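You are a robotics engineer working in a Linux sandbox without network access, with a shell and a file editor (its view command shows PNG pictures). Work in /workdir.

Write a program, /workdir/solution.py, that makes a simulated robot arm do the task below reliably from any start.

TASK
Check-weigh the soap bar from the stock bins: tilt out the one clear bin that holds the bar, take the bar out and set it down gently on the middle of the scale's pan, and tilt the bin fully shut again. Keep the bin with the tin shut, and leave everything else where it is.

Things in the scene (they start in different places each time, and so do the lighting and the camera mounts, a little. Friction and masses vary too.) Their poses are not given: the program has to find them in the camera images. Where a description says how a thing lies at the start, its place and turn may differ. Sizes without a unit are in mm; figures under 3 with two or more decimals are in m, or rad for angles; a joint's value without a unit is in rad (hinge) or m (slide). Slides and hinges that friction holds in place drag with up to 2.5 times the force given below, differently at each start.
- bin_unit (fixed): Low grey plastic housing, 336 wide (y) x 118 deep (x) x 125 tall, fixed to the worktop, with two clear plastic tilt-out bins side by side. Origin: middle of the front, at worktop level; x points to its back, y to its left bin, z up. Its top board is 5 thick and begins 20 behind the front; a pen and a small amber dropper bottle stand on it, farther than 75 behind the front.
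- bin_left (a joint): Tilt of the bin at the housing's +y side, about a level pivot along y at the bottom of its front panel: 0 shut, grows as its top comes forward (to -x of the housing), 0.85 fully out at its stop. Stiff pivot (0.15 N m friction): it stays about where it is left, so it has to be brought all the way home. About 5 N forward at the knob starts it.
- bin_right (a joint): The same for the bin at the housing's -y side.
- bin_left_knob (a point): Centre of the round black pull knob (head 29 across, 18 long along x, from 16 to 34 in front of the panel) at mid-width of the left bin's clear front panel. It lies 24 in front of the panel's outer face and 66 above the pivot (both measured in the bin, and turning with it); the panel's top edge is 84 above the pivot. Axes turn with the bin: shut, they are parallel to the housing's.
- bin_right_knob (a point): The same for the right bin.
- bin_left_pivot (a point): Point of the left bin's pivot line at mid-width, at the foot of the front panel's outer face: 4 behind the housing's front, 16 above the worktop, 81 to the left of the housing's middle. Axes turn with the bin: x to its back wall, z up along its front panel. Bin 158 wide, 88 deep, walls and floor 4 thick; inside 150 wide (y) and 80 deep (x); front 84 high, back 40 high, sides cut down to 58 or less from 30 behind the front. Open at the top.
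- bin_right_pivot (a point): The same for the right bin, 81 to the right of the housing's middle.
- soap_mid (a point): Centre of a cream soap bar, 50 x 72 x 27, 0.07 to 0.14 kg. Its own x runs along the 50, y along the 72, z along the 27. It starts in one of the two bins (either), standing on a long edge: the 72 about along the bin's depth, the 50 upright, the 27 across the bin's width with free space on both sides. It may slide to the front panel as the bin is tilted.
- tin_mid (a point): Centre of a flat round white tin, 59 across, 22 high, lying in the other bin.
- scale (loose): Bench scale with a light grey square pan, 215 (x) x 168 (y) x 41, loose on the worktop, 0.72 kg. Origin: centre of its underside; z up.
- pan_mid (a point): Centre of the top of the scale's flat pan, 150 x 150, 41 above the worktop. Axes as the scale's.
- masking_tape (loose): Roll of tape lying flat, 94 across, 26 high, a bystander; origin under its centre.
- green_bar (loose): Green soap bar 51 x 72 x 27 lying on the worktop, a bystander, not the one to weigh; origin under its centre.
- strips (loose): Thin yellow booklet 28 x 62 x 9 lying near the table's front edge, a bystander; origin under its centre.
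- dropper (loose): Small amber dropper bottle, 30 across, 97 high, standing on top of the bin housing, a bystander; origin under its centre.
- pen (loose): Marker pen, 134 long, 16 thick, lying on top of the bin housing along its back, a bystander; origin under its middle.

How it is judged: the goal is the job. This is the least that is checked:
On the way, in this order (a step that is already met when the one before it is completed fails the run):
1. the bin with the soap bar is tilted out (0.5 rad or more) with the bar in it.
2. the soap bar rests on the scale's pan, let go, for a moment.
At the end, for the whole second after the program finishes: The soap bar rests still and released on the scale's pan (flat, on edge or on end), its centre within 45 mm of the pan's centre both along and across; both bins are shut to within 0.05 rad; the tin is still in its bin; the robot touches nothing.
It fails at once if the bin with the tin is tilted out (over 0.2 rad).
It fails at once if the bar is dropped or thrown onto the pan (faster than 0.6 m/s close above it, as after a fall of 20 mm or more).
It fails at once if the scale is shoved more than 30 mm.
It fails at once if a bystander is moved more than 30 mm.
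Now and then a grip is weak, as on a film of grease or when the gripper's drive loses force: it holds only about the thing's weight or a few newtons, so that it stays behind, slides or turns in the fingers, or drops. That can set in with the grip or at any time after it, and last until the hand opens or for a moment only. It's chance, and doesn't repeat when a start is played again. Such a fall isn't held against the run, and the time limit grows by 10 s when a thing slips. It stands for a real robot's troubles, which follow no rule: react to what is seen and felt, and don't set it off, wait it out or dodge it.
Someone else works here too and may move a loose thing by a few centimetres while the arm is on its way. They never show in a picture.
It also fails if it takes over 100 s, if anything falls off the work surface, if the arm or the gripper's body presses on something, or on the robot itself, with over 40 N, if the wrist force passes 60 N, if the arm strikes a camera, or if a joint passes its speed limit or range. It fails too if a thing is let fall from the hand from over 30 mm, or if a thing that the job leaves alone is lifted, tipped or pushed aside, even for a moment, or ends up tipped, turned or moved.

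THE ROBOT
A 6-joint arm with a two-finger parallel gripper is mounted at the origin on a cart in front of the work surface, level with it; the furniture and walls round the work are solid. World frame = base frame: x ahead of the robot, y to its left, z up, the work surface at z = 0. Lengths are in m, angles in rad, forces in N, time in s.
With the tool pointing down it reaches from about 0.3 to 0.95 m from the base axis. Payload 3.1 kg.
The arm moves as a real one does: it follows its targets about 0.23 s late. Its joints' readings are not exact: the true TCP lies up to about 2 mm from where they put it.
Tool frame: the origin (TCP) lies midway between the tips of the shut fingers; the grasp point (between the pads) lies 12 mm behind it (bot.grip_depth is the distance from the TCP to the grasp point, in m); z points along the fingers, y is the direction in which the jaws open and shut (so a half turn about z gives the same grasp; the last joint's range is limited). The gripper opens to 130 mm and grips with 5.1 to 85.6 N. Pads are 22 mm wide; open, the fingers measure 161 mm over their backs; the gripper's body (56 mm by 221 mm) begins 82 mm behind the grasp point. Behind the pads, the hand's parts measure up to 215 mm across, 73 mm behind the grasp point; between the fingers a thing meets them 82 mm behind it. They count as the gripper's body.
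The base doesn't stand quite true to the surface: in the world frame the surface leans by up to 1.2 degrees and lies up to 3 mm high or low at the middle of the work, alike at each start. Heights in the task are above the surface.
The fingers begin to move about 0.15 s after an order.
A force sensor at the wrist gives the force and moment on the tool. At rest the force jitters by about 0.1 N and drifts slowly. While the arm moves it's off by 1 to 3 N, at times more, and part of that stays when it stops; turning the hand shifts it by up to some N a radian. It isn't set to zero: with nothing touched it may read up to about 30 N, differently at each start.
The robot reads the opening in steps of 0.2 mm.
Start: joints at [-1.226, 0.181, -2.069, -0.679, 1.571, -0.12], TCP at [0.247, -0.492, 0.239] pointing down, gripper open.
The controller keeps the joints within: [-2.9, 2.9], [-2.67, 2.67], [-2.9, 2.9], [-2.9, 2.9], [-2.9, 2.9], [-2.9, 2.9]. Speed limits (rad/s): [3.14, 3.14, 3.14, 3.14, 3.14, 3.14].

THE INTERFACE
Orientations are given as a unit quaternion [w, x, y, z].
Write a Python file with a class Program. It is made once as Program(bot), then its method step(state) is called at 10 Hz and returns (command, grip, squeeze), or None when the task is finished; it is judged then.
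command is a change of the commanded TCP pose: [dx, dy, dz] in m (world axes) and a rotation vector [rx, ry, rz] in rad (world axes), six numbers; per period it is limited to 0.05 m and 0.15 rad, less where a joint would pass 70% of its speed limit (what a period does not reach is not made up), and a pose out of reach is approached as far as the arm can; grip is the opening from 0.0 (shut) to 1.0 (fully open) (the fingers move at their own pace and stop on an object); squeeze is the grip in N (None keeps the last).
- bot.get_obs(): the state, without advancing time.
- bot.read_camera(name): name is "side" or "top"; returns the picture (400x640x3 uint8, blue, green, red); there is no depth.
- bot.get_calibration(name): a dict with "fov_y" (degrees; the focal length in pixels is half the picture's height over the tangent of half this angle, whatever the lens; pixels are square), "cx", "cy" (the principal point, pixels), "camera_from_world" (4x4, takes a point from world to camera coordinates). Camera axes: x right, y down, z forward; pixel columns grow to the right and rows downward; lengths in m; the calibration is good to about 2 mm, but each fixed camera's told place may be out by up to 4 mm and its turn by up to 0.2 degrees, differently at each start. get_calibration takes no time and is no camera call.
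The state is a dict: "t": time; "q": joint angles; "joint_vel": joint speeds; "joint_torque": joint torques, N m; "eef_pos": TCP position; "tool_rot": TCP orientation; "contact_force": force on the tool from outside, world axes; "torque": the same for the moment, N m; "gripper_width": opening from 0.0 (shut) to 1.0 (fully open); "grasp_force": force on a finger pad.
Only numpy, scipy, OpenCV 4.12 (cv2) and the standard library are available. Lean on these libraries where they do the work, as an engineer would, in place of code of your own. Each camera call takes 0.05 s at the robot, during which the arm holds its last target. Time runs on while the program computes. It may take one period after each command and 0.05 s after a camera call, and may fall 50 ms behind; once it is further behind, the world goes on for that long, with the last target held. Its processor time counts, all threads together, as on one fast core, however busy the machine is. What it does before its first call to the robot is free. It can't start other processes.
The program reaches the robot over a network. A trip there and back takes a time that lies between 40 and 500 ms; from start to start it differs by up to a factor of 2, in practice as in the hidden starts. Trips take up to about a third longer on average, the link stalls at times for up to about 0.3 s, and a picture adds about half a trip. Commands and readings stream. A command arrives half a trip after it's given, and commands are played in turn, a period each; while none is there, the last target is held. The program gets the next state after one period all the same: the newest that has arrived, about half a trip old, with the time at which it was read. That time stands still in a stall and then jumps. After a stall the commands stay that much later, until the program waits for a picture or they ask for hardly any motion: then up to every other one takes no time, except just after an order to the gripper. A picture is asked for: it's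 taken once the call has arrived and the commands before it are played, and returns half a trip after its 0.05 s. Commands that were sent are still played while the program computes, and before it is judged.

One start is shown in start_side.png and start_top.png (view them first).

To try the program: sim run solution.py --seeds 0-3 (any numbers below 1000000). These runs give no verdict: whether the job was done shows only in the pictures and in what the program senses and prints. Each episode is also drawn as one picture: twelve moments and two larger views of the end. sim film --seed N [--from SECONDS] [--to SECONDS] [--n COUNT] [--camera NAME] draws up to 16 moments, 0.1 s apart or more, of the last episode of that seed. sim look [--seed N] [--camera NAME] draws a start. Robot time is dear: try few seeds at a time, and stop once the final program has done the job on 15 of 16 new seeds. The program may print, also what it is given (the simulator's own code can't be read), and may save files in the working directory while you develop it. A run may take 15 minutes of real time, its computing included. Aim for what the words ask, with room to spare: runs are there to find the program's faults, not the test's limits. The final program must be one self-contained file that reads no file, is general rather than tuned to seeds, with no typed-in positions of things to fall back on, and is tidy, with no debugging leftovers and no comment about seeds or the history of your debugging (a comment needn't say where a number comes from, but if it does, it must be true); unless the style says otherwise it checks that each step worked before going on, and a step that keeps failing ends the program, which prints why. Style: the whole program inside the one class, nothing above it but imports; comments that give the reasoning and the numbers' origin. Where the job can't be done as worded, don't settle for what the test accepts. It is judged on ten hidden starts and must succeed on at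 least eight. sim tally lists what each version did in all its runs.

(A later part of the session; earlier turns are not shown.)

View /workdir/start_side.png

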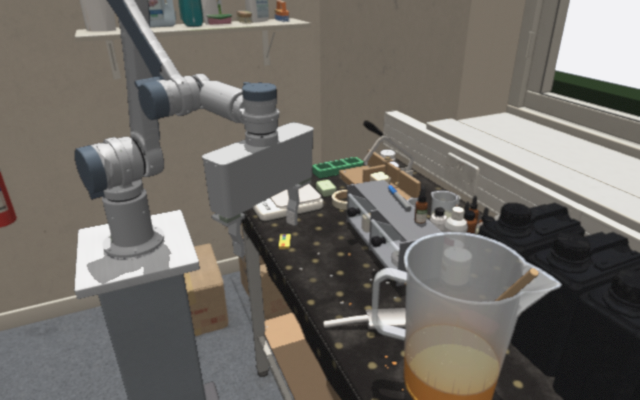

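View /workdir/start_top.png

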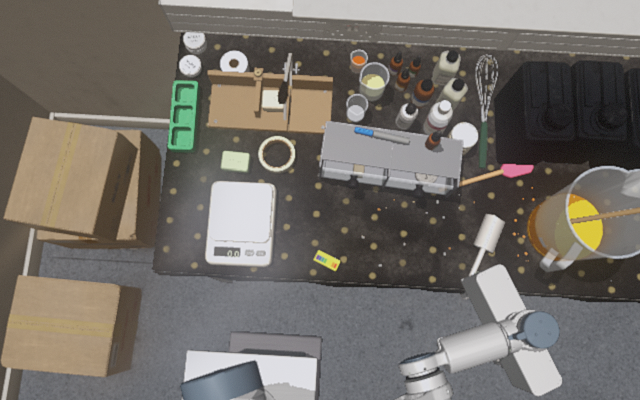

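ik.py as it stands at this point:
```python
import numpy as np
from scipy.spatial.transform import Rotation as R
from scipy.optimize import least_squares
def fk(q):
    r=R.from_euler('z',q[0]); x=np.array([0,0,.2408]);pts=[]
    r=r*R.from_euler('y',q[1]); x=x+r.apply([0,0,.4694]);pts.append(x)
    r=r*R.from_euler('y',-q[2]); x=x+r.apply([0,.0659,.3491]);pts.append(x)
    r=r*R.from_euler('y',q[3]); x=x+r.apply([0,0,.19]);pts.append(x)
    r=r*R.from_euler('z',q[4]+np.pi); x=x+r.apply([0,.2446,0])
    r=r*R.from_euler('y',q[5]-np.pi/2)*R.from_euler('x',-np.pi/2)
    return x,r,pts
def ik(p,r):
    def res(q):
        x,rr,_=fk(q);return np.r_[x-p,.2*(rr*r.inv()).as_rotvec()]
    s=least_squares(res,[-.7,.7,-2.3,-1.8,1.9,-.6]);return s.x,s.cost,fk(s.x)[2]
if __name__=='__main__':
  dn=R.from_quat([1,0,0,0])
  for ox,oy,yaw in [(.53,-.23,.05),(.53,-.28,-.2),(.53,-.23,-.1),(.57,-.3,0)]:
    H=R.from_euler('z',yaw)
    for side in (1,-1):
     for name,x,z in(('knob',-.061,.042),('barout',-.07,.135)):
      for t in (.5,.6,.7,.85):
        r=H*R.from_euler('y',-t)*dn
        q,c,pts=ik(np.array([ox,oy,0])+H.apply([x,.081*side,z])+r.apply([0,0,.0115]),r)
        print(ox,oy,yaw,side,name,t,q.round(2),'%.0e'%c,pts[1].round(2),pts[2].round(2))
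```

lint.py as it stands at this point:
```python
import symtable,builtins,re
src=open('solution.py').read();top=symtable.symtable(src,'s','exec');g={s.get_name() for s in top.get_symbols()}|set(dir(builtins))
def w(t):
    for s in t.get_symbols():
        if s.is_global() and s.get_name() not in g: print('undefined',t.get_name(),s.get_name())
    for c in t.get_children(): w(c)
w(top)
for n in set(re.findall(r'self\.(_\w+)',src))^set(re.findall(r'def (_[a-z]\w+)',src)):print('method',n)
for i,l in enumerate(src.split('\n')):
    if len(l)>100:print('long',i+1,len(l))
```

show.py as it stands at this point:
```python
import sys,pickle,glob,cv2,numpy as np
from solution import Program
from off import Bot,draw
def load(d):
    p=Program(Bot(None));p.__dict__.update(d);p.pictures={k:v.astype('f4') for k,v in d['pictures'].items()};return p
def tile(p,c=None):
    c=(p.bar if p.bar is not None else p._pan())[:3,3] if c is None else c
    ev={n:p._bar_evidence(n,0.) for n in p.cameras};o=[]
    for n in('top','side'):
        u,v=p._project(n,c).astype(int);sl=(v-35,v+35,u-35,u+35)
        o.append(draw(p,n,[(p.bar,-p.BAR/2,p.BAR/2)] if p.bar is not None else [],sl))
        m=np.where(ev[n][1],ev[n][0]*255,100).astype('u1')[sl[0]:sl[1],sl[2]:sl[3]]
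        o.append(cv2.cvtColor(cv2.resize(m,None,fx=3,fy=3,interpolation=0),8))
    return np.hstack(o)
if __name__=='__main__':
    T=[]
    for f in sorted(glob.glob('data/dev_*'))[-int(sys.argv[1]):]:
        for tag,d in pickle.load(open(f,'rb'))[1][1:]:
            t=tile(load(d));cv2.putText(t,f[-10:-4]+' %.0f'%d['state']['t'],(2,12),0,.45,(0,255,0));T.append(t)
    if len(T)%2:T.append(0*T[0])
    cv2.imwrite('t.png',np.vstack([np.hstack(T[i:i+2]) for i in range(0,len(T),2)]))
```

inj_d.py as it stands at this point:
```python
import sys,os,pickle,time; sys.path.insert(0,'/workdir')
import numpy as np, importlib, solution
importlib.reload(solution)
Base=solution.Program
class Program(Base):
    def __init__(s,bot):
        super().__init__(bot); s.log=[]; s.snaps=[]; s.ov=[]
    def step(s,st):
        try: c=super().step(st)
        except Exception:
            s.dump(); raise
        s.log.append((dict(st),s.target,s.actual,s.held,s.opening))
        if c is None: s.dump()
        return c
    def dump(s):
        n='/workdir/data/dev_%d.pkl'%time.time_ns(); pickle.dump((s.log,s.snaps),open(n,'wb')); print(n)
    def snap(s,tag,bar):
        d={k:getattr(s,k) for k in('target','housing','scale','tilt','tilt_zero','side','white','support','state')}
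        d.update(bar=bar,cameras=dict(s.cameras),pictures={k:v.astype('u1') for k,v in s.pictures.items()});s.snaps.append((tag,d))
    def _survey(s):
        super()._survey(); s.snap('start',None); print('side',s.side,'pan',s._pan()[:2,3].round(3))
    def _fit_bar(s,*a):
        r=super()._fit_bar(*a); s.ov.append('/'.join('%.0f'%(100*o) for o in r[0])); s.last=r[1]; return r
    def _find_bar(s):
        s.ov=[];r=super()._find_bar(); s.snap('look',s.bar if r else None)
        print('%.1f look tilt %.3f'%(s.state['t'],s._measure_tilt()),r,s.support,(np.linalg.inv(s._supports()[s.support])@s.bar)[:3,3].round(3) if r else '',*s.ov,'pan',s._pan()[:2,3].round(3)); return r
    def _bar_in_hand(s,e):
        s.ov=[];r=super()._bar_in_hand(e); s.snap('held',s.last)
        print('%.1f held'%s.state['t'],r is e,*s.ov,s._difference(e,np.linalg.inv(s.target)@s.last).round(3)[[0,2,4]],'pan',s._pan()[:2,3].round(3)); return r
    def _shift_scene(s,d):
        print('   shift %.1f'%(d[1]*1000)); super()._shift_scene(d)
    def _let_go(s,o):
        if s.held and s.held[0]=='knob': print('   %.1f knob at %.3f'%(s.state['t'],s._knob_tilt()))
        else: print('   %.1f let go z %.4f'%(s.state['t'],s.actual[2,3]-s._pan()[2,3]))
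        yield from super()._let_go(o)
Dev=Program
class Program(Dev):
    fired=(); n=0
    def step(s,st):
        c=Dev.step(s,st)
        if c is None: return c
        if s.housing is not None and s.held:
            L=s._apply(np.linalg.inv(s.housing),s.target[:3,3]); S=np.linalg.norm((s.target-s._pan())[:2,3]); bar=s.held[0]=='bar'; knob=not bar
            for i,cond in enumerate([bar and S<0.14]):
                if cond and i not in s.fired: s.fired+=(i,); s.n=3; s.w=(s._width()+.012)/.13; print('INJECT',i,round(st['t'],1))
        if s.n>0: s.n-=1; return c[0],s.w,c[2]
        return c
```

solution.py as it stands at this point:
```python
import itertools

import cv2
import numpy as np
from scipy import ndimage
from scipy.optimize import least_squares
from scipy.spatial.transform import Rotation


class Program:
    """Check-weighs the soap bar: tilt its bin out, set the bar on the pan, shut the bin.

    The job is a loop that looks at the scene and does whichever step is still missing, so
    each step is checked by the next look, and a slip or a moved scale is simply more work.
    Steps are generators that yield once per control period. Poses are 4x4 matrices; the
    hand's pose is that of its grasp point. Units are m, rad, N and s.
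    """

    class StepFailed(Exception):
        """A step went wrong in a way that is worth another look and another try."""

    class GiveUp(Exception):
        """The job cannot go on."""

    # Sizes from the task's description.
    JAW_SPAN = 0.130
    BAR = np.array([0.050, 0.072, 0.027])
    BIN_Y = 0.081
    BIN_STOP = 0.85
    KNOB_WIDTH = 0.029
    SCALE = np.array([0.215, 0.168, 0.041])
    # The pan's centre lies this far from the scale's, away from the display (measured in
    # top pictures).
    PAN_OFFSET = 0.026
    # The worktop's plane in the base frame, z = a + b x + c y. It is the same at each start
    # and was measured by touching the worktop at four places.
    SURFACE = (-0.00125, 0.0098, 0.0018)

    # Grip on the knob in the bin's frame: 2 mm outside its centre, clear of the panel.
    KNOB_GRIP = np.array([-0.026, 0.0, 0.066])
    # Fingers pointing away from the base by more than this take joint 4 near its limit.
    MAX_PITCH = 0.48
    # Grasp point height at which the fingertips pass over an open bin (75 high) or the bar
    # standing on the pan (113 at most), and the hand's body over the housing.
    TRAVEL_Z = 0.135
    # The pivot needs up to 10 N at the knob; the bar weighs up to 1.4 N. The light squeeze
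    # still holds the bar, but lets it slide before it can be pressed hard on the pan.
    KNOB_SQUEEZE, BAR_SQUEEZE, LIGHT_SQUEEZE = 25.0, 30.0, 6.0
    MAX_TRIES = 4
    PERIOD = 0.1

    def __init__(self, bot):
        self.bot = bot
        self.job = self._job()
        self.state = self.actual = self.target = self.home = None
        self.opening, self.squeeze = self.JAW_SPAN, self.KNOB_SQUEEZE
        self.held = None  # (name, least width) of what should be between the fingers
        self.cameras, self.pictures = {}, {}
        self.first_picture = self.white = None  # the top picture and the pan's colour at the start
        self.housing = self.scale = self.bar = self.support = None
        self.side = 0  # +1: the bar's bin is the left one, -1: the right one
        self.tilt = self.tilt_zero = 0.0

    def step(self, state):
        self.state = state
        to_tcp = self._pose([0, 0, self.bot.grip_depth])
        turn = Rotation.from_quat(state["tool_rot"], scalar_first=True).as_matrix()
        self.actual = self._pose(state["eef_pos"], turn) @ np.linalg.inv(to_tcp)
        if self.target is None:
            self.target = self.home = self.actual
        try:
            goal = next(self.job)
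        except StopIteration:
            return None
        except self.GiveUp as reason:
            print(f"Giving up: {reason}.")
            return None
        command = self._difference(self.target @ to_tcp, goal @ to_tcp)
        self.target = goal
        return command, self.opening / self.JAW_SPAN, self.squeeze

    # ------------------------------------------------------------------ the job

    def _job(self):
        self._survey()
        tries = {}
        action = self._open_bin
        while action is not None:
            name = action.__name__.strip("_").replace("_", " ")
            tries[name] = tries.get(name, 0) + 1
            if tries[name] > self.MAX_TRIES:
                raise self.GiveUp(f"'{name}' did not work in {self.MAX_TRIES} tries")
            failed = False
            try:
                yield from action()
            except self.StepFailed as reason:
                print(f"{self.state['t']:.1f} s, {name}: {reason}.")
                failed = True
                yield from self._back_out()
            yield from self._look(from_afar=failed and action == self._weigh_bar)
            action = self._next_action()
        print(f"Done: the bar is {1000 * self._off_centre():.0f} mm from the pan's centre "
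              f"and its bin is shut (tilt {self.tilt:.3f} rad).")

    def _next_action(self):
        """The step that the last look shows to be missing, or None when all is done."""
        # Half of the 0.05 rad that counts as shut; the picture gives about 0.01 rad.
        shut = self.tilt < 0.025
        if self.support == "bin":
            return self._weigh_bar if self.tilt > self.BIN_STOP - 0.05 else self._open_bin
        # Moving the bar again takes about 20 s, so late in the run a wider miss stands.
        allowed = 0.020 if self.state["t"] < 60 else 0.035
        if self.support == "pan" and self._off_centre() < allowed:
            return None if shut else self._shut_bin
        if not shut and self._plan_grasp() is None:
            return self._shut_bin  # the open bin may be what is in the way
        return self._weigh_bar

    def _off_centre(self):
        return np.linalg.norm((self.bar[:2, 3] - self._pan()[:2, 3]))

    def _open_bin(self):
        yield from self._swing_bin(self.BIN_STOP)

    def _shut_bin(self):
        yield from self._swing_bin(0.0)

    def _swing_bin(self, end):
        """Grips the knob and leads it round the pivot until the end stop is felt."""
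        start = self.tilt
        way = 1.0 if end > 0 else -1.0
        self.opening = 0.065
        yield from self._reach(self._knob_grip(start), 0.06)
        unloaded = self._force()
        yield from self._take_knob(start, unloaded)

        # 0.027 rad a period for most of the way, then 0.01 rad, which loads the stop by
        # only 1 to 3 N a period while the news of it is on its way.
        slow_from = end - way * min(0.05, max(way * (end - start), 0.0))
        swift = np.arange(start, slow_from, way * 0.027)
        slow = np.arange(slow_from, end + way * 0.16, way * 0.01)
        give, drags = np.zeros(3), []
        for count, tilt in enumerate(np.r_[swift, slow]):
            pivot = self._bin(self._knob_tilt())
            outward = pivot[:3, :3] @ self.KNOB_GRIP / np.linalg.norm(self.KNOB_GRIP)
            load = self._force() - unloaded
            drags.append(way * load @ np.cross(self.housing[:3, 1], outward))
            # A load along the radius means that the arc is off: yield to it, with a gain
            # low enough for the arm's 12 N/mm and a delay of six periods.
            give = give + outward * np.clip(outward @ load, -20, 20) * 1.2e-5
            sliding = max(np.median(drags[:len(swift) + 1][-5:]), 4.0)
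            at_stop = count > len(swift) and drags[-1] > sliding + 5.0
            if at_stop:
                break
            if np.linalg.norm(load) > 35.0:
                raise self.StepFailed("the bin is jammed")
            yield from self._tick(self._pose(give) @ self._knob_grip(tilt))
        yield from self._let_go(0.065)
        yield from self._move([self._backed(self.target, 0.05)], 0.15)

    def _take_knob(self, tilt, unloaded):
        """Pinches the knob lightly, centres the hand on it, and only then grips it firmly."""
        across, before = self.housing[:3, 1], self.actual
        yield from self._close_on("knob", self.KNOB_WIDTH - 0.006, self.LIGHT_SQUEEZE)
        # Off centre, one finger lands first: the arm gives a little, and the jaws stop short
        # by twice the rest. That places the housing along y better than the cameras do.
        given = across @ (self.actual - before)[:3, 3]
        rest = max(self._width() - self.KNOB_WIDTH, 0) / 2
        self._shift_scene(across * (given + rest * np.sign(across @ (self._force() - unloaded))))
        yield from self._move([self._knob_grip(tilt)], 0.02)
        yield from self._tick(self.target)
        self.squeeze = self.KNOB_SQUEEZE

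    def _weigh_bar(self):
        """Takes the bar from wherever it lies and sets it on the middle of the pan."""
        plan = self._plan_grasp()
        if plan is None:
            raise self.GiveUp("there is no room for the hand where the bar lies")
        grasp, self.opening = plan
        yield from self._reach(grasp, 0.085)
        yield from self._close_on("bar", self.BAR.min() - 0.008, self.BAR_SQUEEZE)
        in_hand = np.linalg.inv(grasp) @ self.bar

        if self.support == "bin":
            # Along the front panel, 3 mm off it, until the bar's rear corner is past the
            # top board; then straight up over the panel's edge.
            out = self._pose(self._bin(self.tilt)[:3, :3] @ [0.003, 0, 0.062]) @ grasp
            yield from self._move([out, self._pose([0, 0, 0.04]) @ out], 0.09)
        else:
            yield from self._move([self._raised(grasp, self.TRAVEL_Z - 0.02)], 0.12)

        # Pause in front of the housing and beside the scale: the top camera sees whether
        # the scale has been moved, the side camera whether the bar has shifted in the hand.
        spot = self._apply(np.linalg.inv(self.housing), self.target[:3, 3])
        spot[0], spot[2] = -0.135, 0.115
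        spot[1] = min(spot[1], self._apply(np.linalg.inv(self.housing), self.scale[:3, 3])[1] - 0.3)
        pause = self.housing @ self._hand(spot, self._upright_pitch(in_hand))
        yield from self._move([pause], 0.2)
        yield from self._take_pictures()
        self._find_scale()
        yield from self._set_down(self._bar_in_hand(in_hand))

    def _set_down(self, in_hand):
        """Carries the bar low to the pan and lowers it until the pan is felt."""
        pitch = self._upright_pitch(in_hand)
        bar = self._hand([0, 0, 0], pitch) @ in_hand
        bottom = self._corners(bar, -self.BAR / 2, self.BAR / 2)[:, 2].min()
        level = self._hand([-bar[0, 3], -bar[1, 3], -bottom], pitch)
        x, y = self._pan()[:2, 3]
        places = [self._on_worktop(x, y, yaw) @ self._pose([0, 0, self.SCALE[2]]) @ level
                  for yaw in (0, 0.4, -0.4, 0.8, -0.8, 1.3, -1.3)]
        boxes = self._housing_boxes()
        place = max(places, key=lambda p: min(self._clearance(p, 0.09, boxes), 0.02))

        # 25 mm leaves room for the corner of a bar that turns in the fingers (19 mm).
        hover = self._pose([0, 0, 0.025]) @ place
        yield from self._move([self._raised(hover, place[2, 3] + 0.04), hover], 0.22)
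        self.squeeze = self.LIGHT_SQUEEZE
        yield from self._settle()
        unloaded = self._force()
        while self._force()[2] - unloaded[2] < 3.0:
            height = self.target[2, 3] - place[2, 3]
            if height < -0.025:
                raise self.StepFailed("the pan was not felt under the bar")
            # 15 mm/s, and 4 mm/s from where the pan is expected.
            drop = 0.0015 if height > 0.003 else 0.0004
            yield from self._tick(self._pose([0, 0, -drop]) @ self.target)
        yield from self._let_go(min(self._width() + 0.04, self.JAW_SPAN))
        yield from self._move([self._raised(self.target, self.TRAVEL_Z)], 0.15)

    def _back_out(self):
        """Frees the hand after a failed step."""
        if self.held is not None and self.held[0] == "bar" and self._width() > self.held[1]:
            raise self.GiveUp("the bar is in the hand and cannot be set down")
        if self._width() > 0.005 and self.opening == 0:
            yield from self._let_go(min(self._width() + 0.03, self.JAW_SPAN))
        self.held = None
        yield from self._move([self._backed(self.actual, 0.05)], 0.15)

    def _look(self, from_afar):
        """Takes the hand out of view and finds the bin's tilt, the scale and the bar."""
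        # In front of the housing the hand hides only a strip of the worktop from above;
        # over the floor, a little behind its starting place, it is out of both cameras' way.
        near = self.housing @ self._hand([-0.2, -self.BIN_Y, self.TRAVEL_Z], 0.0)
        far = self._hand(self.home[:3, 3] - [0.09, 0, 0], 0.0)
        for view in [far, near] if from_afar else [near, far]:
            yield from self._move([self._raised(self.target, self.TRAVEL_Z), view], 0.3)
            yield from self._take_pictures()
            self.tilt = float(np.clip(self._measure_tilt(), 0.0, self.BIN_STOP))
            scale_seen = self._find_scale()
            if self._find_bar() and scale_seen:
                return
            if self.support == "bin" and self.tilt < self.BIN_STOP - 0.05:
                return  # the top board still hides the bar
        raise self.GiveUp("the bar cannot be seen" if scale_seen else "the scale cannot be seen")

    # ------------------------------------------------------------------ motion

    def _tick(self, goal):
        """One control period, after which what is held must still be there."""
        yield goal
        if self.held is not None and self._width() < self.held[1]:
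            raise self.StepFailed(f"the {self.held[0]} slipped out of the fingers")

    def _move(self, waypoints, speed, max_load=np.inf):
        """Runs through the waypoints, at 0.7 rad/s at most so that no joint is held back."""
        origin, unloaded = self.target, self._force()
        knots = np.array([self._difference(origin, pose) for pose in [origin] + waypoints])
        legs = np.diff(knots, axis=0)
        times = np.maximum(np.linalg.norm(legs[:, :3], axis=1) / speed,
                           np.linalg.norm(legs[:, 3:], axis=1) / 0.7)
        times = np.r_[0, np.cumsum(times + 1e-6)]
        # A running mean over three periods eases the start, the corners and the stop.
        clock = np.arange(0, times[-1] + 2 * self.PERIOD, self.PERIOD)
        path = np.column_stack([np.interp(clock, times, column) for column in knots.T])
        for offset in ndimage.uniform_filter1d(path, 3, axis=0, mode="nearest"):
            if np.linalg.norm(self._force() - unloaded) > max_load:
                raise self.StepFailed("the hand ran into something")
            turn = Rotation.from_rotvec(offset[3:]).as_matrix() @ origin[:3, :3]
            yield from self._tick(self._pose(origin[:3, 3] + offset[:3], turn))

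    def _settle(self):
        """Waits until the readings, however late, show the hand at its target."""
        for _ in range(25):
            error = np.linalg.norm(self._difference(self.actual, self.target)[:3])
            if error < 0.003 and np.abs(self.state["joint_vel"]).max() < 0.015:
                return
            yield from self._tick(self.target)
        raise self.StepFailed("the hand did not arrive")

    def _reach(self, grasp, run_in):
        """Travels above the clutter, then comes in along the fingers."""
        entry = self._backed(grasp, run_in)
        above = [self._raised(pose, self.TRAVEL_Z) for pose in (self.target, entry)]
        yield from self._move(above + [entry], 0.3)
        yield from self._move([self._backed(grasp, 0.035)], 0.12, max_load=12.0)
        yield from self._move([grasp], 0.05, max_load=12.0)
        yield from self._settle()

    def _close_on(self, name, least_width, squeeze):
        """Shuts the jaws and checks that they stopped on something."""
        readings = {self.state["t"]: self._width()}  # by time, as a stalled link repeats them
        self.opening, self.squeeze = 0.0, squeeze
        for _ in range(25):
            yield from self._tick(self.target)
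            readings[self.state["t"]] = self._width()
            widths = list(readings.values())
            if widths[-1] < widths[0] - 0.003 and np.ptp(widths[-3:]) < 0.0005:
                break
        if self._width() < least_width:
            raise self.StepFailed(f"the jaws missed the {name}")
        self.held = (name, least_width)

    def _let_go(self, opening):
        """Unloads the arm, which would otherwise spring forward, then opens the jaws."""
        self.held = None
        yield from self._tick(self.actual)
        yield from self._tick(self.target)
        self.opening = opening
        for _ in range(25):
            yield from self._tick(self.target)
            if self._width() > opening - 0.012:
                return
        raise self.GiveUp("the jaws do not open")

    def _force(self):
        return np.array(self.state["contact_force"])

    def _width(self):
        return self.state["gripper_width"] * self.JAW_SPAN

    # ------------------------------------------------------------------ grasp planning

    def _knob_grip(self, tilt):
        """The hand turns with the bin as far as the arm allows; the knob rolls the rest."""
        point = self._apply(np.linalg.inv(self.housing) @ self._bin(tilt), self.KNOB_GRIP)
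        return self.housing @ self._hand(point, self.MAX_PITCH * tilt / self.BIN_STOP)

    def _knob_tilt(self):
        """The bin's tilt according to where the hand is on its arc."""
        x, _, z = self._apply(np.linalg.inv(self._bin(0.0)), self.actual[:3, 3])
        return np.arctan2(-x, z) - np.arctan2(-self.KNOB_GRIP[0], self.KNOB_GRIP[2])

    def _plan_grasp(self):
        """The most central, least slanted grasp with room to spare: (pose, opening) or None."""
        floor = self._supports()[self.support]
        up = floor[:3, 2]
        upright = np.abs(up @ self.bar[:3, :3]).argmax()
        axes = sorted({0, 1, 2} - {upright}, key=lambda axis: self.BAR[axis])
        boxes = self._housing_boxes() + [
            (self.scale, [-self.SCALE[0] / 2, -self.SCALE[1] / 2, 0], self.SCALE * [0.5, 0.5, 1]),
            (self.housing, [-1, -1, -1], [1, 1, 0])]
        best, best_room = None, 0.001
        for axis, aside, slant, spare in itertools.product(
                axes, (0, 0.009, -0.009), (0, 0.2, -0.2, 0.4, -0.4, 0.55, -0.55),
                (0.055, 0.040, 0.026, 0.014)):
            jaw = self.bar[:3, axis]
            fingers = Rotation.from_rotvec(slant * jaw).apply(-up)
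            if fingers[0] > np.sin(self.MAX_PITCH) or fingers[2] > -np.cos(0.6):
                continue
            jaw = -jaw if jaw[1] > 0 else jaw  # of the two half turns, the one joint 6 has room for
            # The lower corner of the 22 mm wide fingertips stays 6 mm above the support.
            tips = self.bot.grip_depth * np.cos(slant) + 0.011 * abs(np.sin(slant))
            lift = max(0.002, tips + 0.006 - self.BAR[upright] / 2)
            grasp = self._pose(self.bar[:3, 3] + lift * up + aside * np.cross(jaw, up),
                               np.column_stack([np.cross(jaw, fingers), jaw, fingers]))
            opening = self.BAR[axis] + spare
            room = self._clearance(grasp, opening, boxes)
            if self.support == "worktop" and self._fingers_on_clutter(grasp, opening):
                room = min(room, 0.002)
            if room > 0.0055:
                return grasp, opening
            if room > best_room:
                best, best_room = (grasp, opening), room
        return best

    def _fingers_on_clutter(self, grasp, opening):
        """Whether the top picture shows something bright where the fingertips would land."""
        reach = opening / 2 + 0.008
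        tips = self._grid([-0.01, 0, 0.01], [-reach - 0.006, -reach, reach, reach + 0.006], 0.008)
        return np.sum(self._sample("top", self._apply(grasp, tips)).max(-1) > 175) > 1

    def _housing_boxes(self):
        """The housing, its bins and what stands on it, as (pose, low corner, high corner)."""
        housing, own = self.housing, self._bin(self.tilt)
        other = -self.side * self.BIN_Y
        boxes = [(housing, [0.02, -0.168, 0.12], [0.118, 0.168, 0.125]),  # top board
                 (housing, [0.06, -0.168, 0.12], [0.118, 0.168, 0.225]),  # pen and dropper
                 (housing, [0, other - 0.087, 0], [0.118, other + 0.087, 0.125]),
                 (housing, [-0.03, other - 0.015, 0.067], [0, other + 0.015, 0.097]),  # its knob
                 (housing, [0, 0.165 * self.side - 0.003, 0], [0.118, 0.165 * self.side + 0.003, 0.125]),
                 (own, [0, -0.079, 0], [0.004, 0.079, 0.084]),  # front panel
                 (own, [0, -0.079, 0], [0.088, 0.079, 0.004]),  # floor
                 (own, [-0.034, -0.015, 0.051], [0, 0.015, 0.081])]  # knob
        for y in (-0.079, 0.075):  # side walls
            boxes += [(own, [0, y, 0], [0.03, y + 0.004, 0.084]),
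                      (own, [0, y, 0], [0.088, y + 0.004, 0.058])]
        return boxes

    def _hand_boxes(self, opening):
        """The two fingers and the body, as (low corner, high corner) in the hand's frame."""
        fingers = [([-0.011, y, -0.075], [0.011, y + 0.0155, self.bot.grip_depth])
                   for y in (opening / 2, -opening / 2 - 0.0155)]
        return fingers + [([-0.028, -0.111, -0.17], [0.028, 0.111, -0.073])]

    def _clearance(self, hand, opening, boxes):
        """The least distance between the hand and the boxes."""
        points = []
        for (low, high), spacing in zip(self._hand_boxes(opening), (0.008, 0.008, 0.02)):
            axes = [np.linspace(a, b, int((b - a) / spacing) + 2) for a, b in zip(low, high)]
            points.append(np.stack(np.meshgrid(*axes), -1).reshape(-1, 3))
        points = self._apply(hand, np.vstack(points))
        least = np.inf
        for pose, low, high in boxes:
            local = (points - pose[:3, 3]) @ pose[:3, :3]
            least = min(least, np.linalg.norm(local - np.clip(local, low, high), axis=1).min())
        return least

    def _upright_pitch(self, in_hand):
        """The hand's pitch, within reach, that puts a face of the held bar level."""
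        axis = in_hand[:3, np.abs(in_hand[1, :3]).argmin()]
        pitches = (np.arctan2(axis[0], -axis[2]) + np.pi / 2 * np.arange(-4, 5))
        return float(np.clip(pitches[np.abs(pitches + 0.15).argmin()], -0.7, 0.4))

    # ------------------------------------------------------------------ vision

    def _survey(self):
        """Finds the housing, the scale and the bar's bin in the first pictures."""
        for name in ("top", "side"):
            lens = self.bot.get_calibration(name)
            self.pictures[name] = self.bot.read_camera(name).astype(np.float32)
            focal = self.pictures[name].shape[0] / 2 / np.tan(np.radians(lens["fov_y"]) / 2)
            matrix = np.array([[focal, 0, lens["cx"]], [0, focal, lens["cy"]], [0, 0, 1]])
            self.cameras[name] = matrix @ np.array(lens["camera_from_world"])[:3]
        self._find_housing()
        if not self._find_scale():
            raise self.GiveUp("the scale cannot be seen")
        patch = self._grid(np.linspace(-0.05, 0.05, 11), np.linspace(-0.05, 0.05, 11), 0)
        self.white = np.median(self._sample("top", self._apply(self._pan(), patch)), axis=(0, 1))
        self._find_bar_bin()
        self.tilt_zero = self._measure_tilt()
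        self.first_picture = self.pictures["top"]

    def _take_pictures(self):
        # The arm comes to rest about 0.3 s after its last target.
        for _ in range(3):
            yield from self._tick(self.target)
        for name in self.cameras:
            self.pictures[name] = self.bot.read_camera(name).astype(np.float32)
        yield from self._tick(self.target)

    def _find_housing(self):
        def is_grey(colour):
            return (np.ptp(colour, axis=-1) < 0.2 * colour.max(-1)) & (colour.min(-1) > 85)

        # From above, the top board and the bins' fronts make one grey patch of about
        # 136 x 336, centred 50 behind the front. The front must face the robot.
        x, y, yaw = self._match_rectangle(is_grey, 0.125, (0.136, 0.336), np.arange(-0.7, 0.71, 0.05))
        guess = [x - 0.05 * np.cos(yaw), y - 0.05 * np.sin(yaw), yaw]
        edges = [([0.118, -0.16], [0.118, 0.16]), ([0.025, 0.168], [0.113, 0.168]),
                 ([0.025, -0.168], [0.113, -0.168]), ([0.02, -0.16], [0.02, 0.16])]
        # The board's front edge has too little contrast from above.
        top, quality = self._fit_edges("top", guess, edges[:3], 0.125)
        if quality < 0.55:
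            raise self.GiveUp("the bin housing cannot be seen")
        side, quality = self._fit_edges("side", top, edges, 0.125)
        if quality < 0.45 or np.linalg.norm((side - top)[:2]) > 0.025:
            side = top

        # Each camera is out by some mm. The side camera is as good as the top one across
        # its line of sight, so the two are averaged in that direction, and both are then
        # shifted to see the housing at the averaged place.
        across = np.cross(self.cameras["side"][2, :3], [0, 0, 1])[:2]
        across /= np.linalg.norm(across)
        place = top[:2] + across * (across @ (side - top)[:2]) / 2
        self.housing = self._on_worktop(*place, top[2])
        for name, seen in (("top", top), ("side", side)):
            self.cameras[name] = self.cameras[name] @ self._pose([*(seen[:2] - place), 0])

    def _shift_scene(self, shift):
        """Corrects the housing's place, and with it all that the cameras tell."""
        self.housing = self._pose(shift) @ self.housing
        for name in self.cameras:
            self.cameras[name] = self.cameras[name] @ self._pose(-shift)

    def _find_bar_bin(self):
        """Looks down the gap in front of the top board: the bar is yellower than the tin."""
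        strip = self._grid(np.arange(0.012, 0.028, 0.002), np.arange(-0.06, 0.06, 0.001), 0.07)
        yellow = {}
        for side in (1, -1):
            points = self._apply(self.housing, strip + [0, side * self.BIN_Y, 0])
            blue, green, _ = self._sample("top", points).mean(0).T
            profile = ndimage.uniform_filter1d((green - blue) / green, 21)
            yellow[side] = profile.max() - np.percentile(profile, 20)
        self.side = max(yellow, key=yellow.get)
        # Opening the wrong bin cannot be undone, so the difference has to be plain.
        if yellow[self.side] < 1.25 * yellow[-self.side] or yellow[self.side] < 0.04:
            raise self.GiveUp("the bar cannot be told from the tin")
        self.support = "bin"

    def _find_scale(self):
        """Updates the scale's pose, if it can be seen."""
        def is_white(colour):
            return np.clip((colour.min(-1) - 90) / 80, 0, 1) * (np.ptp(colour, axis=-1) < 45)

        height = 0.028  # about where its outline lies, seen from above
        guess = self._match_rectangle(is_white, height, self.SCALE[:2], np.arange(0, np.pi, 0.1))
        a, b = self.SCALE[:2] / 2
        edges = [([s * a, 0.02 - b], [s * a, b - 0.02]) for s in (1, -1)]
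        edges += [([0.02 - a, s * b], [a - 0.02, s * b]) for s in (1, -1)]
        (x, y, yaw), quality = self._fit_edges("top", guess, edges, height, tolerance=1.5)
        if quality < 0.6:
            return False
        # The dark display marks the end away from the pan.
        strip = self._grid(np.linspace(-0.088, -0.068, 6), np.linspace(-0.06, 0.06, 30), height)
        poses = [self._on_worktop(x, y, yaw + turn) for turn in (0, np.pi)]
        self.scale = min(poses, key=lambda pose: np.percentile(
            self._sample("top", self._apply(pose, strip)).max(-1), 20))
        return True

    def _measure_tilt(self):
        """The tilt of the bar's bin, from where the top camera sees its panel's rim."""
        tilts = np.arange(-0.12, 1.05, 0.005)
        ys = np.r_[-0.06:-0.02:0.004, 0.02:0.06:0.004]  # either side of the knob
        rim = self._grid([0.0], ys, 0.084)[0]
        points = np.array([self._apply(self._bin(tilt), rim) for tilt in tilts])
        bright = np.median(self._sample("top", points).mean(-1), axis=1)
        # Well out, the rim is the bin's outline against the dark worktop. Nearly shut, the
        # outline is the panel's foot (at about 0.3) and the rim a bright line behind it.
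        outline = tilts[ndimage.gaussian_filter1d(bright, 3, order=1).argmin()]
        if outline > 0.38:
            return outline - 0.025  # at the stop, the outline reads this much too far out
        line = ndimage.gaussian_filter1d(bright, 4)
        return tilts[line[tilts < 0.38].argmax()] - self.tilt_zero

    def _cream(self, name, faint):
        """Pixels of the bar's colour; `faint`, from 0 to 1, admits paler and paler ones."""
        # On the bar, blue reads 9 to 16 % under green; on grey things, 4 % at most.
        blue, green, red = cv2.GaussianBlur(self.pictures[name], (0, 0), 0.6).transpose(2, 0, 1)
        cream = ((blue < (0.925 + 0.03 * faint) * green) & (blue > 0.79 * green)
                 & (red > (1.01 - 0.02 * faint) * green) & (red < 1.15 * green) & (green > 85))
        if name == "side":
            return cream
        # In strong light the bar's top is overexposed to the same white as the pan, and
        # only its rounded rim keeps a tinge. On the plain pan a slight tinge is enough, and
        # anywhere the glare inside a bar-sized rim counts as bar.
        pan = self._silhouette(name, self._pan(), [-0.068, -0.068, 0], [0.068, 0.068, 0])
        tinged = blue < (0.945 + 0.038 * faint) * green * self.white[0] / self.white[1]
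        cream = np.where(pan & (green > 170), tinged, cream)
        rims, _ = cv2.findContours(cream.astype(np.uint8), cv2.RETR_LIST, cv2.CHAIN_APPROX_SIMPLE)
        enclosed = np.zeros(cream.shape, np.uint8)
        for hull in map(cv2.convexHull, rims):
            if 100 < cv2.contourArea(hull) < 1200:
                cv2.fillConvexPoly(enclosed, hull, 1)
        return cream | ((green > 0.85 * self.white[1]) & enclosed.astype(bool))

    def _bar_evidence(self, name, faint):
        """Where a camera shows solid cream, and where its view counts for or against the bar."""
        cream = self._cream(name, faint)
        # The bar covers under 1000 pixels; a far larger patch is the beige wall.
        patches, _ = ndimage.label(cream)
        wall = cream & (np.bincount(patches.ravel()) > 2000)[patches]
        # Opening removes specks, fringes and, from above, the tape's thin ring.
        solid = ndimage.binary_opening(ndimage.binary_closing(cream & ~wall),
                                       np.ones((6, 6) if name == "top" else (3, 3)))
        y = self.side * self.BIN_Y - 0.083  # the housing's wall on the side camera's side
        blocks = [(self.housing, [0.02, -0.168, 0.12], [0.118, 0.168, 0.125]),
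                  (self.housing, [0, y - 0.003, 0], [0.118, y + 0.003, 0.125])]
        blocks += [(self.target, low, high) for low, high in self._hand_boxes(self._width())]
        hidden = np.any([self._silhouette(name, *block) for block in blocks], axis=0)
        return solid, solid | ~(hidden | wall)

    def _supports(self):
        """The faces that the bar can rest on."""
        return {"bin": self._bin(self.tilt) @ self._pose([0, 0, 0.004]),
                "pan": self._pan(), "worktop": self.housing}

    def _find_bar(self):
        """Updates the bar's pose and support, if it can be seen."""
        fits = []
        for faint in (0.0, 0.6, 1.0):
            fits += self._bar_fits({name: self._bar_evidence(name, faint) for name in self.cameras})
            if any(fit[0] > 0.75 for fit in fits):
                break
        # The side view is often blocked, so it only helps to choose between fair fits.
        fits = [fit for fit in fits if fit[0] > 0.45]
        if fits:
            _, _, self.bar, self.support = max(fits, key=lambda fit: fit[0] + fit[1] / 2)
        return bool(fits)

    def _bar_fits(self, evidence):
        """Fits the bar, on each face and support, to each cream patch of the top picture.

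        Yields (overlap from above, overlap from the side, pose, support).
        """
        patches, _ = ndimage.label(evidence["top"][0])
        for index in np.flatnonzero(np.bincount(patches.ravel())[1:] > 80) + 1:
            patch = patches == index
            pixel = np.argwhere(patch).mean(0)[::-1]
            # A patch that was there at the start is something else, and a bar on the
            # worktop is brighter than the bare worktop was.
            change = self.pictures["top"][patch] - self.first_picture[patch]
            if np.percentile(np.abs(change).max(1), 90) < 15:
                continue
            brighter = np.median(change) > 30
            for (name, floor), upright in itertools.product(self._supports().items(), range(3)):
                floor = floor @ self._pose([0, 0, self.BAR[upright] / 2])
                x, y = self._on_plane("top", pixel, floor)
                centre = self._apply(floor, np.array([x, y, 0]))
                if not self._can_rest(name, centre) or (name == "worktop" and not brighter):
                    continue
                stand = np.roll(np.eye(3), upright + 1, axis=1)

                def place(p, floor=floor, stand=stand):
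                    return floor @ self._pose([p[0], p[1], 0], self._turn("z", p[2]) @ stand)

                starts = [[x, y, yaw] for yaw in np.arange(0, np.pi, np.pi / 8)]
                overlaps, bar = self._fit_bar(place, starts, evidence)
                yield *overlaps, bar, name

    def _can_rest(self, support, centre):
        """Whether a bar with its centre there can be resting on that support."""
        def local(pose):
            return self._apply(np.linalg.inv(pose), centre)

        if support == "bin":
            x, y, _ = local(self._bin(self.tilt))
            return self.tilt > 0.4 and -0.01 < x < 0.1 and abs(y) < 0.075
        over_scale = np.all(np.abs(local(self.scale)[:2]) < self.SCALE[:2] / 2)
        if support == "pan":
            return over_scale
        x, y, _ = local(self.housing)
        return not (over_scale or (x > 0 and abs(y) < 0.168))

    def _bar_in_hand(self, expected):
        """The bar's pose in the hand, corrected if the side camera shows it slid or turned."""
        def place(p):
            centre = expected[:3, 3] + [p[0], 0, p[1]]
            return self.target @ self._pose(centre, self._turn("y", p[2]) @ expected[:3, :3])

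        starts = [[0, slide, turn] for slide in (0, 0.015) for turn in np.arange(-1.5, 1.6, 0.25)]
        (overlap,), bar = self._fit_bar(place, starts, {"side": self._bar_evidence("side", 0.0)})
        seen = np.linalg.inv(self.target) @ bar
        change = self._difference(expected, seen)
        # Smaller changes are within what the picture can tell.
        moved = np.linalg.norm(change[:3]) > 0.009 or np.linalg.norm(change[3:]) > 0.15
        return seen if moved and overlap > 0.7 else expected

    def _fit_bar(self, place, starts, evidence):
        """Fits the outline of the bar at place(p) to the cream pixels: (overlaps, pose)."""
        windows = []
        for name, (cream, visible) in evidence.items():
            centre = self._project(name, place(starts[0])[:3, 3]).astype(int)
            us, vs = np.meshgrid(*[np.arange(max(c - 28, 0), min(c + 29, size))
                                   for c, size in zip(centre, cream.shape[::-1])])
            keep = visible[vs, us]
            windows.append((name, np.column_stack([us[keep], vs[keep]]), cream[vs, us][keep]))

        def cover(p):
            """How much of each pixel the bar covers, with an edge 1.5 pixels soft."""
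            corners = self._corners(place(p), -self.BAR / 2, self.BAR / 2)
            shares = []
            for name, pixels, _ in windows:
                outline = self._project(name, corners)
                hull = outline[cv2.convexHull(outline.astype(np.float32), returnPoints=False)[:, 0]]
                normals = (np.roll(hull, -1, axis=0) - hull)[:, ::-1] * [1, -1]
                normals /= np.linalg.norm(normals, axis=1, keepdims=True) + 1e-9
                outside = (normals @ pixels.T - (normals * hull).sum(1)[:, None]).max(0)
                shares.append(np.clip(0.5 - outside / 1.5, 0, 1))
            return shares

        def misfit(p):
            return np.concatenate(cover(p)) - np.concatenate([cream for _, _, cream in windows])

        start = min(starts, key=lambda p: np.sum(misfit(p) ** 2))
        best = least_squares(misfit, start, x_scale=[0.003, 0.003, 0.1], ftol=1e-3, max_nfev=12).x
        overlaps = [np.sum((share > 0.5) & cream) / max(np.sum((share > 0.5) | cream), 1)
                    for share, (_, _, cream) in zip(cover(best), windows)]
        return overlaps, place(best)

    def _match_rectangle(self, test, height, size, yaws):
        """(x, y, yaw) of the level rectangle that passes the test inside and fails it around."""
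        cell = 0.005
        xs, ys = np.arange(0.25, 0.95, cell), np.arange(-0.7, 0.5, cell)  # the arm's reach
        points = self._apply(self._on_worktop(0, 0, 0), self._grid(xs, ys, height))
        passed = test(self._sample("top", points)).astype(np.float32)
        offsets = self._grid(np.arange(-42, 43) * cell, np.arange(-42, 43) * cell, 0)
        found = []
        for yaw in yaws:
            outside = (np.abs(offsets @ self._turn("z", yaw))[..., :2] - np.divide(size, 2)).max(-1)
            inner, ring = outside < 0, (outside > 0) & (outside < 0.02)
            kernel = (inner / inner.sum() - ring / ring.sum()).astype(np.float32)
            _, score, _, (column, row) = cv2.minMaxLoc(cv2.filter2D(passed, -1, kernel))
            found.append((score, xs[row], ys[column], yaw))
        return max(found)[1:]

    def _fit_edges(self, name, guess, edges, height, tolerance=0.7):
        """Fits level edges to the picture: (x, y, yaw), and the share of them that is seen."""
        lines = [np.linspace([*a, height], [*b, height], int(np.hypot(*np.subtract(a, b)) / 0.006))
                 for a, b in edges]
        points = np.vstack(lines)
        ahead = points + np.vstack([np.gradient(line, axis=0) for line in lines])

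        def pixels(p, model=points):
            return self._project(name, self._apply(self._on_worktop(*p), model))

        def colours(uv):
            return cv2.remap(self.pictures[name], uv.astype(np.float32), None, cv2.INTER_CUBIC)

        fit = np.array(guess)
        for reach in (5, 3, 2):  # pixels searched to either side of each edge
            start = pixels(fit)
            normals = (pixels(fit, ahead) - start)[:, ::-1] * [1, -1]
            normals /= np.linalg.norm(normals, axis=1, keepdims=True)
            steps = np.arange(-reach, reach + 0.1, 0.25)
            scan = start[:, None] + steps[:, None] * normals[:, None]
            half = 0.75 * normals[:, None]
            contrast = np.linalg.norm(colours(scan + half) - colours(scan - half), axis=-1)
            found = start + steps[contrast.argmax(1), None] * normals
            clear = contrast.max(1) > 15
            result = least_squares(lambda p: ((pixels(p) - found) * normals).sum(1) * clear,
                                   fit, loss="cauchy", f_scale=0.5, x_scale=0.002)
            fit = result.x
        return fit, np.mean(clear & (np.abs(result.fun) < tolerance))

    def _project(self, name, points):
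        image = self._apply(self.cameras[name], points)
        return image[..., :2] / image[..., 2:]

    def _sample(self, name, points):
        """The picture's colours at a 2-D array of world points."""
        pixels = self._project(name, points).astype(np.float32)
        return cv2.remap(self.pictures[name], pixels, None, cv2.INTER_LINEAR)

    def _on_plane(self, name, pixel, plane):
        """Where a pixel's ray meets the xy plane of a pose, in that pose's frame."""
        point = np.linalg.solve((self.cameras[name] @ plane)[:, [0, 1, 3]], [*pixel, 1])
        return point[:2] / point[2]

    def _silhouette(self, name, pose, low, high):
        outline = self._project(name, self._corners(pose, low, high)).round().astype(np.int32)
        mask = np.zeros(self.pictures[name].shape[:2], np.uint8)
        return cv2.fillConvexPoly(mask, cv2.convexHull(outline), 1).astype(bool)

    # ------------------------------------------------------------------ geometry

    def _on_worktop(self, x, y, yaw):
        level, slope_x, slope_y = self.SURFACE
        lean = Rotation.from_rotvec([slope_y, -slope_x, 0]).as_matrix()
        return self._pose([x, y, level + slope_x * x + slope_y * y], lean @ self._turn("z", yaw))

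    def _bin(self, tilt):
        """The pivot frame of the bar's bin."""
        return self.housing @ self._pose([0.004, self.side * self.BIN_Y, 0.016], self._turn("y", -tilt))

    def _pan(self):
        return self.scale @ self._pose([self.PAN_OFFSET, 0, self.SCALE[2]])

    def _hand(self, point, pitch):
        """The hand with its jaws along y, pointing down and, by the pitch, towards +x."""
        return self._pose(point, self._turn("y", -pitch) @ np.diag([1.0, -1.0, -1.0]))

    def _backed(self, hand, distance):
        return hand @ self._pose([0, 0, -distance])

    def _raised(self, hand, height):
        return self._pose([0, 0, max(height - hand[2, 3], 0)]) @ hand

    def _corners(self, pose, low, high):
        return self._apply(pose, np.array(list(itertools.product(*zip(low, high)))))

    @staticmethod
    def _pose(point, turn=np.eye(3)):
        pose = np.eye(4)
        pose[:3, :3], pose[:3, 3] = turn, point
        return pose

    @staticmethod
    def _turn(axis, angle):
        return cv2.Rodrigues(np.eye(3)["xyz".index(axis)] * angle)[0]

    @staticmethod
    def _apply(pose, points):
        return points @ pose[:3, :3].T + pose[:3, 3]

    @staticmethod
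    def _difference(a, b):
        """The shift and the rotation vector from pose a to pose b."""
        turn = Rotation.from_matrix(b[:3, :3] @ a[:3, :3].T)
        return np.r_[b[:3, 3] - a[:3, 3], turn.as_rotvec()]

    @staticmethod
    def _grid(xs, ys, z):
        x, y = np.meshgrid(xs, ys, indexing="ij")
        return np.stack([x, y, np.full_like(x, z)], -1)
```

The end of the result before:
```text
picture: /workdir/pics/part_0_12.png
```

```bash
cd /workdir; python3 - <<'E'
import pickle,glob,numpy as np
from solution import Program as P
from ik import ik,R
np.set_printoptions(precision=2,suppress=True,linewidth=200)
for f in sorted(glob.glob('data/dev_*'))[-10:]:
    L,S=pickle.load(open(f,'rb'));V=np.array([l[0]['joint_vel'] for l in L]);m=np.abs(V).max(1)
    print(f[-10:],[('%.1f'%L[i][0]['t'],int(np.abs(V[i]).argmax()+1),round(m[i],2)) for i in range(3,len(m)-3) if m[i]>1.1 and m[i]==m[i-3:i+4].max()])
f=[f for f in glob.glob('data/dev_*') if '317525' in f][0]
L,S=pickle.load(open(f,'rb'));Q=[]
for l in L[:330]:
    t=l[1];Q.append(ik(t[:3,3]+t[:3,2]*.0115,R.from_matrix(t[:3,:3]))[0])
V=np.diff(Q,axis=0)*10;m=np.abs(V).max(1)
print([('%.1f'%L[i][0]['t'],int(np.abs(V[i]).argmax()+1),round(m[i],2)) for i in range(3,len(m)-3) if m[i]>1.1 and m[i]==m[i-3:i+4].max()],np.min(Q,0))
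E
```

```text
373160.pkl [('12.6', 4, np.float64(1.16)), ('33.0', 4, np.float64(1.15))]
600824.pkl [('12.7', 4, np.float64(1.12)), ('31.5', 4, np.float64(1.11))]
783947.pkl [('12.8', 4, np.float64(1.52)), ('33.9', 4, np.float64(1.62))]
562054.pkl [('13.2', 4, np.float64(1.68)), ('21.0', 4, np.float64(1.21)), ('33.7', 4, np.float64(1.64))]
747211.pkl [('12.3', 4, np.float64(1.81))]
762192.pkl [('12.8', 4, np.float64(1.51)), ('34.2', 4, np.float64(1.54))]
317525.pkl [('12.3', 4, np.float64(1.83)), ('30.3', 4, np.float64(1.19)), ('42.8', 4, np.float64(1.83))]
105874.pkl []
057772.pkl [('13.3', 4, np.float64(1.8)), ('15.8', 4, np.float64(1.51)), ('22.6', 4, np.float64(1.69)), ('30.4', 4, np.float64(1.22)), ('53.1', 4, np.float64(1.61))]
139824.pkl [('12.6', 4, np.float64(1.62)), ('20.4', 4, np.float64(1.19))]
[('11.8', 4, np.float64(1.99)), ('14.2', 4, np.float64(1.14)), ('18.8', 4, np.float64(1.27)), ('29.6', 4, np.float64(1.32))] [-1.39  0.06 -2.74 -2.68  1.4  -1.39]
```

```bash
cd /workdir; python3 - <<'E'
s=open('solution.py').read()
def rep(a,b):
    global s
    assert s.count(a)==1,a
    s=s.replace(a,b)
rep('''        """Runs through the waypoints, at 0.7 rad/s at most so that no joint is held back."""
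''','''        """Runs through the waypoints; fails if the wrist's load changes by over max_load."""
''')
rep('''        times = np.maximum(np.linalg.norm(legs[:, :3], axis=1) / speed,
                           np.linalg.norm(legs[:, 3:], axis=1) / 0.7)
''','''        # With the arm folded, joint 4 turns three times as fast as the hand pitches, and
        # the controller cuts short what would take a joint past 2.2 rad/s.
        times = np.max([np.linalg.norm(legs[:, :3], axis=1) / speed,
                        np.linalg.norm(legs[:, 3:5], axis=1) / 0.5, np.abs(legs[:, 5]) / 0.8], 0)
''')
a=s.index("    def _settle(self):");b=s.index("    def _close_on")
s=s[:a]+'''    def _settle(self):
        """Waits until the readings, however late, show the hand at its target, if they do."""
        for _ in range(20):
            error = np.linalg.norm(self._difference(self.actual, self.target)[:3])
            if error < 0.003 and np.abs(self.state["joint_vel"]).max() < 0.03:
                return True
            yield from self._tick(self.target)
        return False

    def _arrive(self, waypoints, speed):
        """A move through free air that is made up for if the controller has cut it short."""
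        for route in (waypoints, waypoints[-1:]):
            yield from self._move(route, speed)
            if (yield from self._settle()):
                return
            self.target = self.actual
        raise self.StepFailed("the hand did not arrive")

    def _reach(self, grasp, run_in):
        """Travels above the clutter, then comes in along the fingers."""
        entry = self._backed(grasp, run_in)
        above = [self._raised(pose, self.TRAVEL_Z) for pose in (self.target, entry)]
        yield from self._arrive(above + [entry], 0.3)
        yield from self._move([self._backed(grasp, 0.04)], 0.12, max_load=12.0)
        yield from self._move([grasp], 0.05, max_load=12.0)
        if not (yield from self._settle()):
            raise self.StepFailed("the hand is blocked")

'''+s[b:]
rep('''        yield from self._move([self._raised(hover, place[2, 3] + 0.04), hover], 0.22)
        self.squeeze = self.LIGHT_SQUEEZE
        yield from self._settle()
''','''        yield from self._arrive([self._raised(hover, place[2, 3] + 0.04), hover], 0.22)
        self.squeeze = self.LIGHT_SQUEEZE
''')
rep('''        yield from self._tick(self.actual)
        yield from self._tick(self.target)
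        self.opening = opening''','''        yield from self._move([self.actual], 0.2)
        self.opening = opening''')
rep('''        if self._width() > 0.005 and self.opening == 0:
            yield from self._let_go(min(self._width() + 0.03, self.JAW_SPAN))
        self.held = None
        yield from self._move([self._backed(self.actual, 0.05)], 0.15)
''','''        yield from self._let_go(self.opening or min(self._width() + 0.03, self.JAW_SPAN))
        yield from self._move([self._backed(self.target, 0.05)], 0.15)
''')
rep("> 0.15\n        return seen if moved and overlap > 0.7","> 0.2\n        return seen if moved and overlap > 0.75")
rep('''        boxes = [(housing, [0.02''','''        wall = self.side * 0.165
        boxes = [(housing, [0.02''')
rep("(housing, [0, 0.165 * self.side - 0.003, 0], [0.118, 0.165 * self.side + 0.003, 0.125]),","(housing, [0, wall - 0.003, 0], [0.118, wall + 0.003, 0.125]),  # outer wall")
rep("(housing, [0, other - 0.087, 0], [0.118, other + 0.087, 0.125]),","(housing, [0, other - 0.087, 0], [0.118, other + 0.087, 0.125]),  # other bin")
rep('''        x, y, yaw = self._match_rectangle(is_grey, 0.125, (0.136, 0.336), np.arange(-0.7, 0.71, 0.05))
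''','''        yaws = np.arange(-0.7, 0.71, 0.05)
        x, y, yaw = self._match_rectangle(is_grey, 0.125, (0.136, 0.336), yaws)
''')
rep('''        return self.housing @ self._pose([0.004, self.side * self.BIN_Y, 0.016], self._turn("y", -tilt))
''','''        pivot = [0.004, self.side * self.BIN_Y, 0.016]
        return self.housing @ self._pose(pivot, self._turn("y", -tilt))
''')
open('solution.py','w').write(s)
E
python3 lint.py
cat > mk.sh <<'X'
mk(){ cat dev.py > inj_$1.py; cat >> inj_$1.py <<E
Dev=Program
class Program(Dev):
    fired=(); n=0
    def step(s,st):
        c=Dev.step(s,st)
        if c is None: return c
        if s.housing is not None and s.held:
            L=s._apply(np.linalg.inv(s.housing),s.target[:3,3]); S=np.linalg.norm((s.target-s._pan())[:2,3]); bar=s.held[0]=='bar'; knob=not bar
            for i,cond in enumerate([$2]):
                if cond and i not in s.fired: s.fired+=(i,); s.n=${3:-3}; s.w=(s._width()+.012)/.13; print('INJECT',i,round(st['t'],1))
        if s.n>0: s.n-=1; return c[0],s.w,c[2]
        return c
E
}
X
. ./mk.sh
mk d "bar and S<0.14"
mk e "bar and L[0]<-0.034 and L[2]>.12, knob and s._knob_tilt()>0.05 and s.support=='bin'" 12
mk f "bar and S<0.085"
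cat dev.py > inj_g.py; cat >> inj_g.py <<'E'
Dev=Program
class Program(Dev):
    first=True
    def _set_down(s,ih):
        if s.first: s.first=False; s.scale=s._pose([.03,-.025,0])@s.scale
        yield from Dev._set_down(s,ih)
E
sim run inj_d.py --seeds 12; sim run inj_e.py --seeds 13; sim run inj_f.py --seeds 14; sim run inj_g.py --seeds 15; python3 show.py 4
```

```text
seed 12: ran (78.93 s, 0.54 s of it while the program computed)
  peaks (forces smoothed over 0.04 s; joint_speed as a share of its limit): {'wrist_N': 26.45, 'joint_speed': 0.39}
  printed:
    side 1 pan [0.462 0.158]
       shift -2.6
       11.0 knob at 0.863
    15.1 look tilt 0.850 True bin [0.044 0.009 0.025] 94/67 87/47 49/52 pan [0.461 0.155]
    24.4 held True 75 [-0.005 -0.003  0.141] pan [0.461 0.155]
    INJECT 0 25.3
    26.1 s, weigh bar: the bar slipped out of the fingers.
       26.1 let go z 0.0695
    31.5 look tilt 0.850 True worktop [-0.185  0.235  0.025] 96/77 71/67 59/47 pan [0.461 0.156]
    38.3 s, weigh bar: the bar slipped out of the fingers.
       38.3 let go z 0.0288
    43.1 look tilt 0.850 True worktop [-0.186  0.235  0.025] 96/79 72/69 60/49 pan [0.461 0.156]
    53.6 held True 70 [-0.003 -0.005  0.118] pan [0.461 0.156]
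       59.2 let go z 0.0250
    63.7 look tilt 0.850 True pan [0.002 0.001 0.025] 78/0 70/0 58/0 pan [0.461 0.156]
       shift 0.2
       73.6 knob at -0.023
    77.5 look tilt 0.000 True pan [0.002 0.001 0.025] 79/0 70/0 58/0 pan [0.461 0.157]
    Done: the bar is 2 mm from the pan's centre and its bin is shut (tilt 0.000 rad).
    /workdir/data/dev_1799216530886002744.pkl
seed 12 drawn, picture: /workdir/pics/film_41_12.png
1 run
seed 13: ran (72.13 s, 0.5 s of it while the program computed)
  peaks (forces smoothed over 0.04 s; joint_speed as a share of its limit): {'wrist_N': 35.29, 'joint_speed': 0.27}
  printed:
    side -1 pan [0.517 0.167]
       shift -0.1
    INJECT 1 7.0
    8.8 s, open bin: the knob slipped out of the fingers.
       8.8 knob at 0.588
    12.6 look tilt 0.160 False bin  pan [0.517 0.167]
       shift -0.1
       21.5 knob at 0.835
    25.8 look tilt 0.850 True bin [0.043 0.015 0.025] 93/86 83/58 54/71 pan [0.517 0.167]
    INJECT 0 31.4
    33.2 s, weigh bar: the bar slipped out of the fingers.
       33.2 let go z 0.0965
    38.1 look tilt 0.840 True bin [0.042 0.029 0.025] 92/84 88/60 63/65 pan [0.517 0.167]
    47.9 held True 93 [-0.002  0.     0.105] pan [0.517 0.167]
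       52.5 let go z 0.0362
    57.1 look tilt 0.840 True pan [-0.001  0.004  0.025] 84/0 72/0 61/0 pan [0.517 0.167]
       shift 0.1
       66.9 knob at -0.007
    70.6 look tilt 0.000 True pan [-0.001  0.004  0.025] 83/0 72/0 61/0 pan [0.517 0.167]
    Done: the bar is 4 mm from the pan's centre and its bin is shut (tilt 0.000 rad).
    /workdir/data/dev_1799216683734054234.pkl
seed 13 drawn, picture: /workdir/pics/film_42_13.png
1 run
seed 14: ran (64.29 s, 0.33 s of it while the program computed)
  peaks (forces smoothed over 0.04 s; joint_speed as a share of its limit): {'wrist_N': 28.23, 'joint_speed': 0.39}
  printed:
    side 1 pan [0.488 0.075]
       shift -4.7
       11.0 knob at 0.858
    14.9 look tilt 0.860 True bin [0.041 0.    0.025] 96/87 89/62 54/77 pan [0.488 0.07 ]
    23.9 held True 90 [-0.002 -0.002  0.043] pan [0.488 0.071]
    INJECT 0 24.9
    25.7 s, weigh bar: the bar slipped out of the fingers.
       25.7 let go z 0.0615
    30.5 look tilt 0.860 True worktop [-0.119  0.234  0.014] 56/71 50/45 92/88 pan [0.488 0.071]
    39.3 held True 88 [ 0.001 -0.003  0.071] pan [0.488 0.071]
       44.9 let go z 0.0150
    49.5 look tilt 0.855 True pan [0.    0.001 0.014] 71/96 61/27 89/72 pan [0.488 0.071]
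       shift -0.2
       59.2 knob at -0.010
    62.8 look tilt 0.000 True pan [-0.     0.     0.013] 71/96 61/27 89/72 pan [0.488 0.07 ]
    Done: the bar is 0 mm from the pan's centre and its bin is shut (tilt 0.000 rad).
    /workdir/data/dev_1799216833869372585.pkl
seed 14 drawn, picture: /workdir/pics/film_43_14.png
1 run
seed 15: ran (69.8 s, 0.52 s of it while the program computed)
  peaks (forces smoothed over 0.04 s; joint_speed as a share of its limit): {'wrist_N': 29.37, 'joint_speed': 0.39}
  printed:
    side 1 pan [0.482 0.124]
       shift -2.3
       11.4 knob at 0.856
    15.8 look tilt 0.845 True bin [ 0.044 -0.008  0.025] 93/63 90/46 51/39 pan [0.481 0.121]
    25.1 held True 84 [-0.005 -0.001  0.068] pan [0.481 0.121]
       31.1 let go z 0.0252
    35.5 look tilt 0.845 True pan [-0.022 -0.025  0.025] 50/0 57/0 36/0 77/0 68/0 55/0 pan [0.481 0.121]
    44.8 held True 87 [ 0.005 -0.001  0.011] pan [0.48  0.122]
       49.9 let go z 0.0275
    54.4 look tilt 0.845 True pan [ 0.001 -0.002  0.025] 79/0 68/0 56/0 pan [0.481 0.121]
       shift -0.0
       64.4 knob at -0.018
    68.2 look tilt 0.000 True pan [ 0.001 -0.004  0.025] 78/0 68/0 56/0 pan [0.481 0.121]
    Done: the bar is 4 mm from the pan's centre and its bin is shut (tilt 0.000 rad).
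    /workdir/data/dev_1799216986586858554.pkl
seed 15 drawn, picture: /workdir/pics/film_44_15.png
1 run
```

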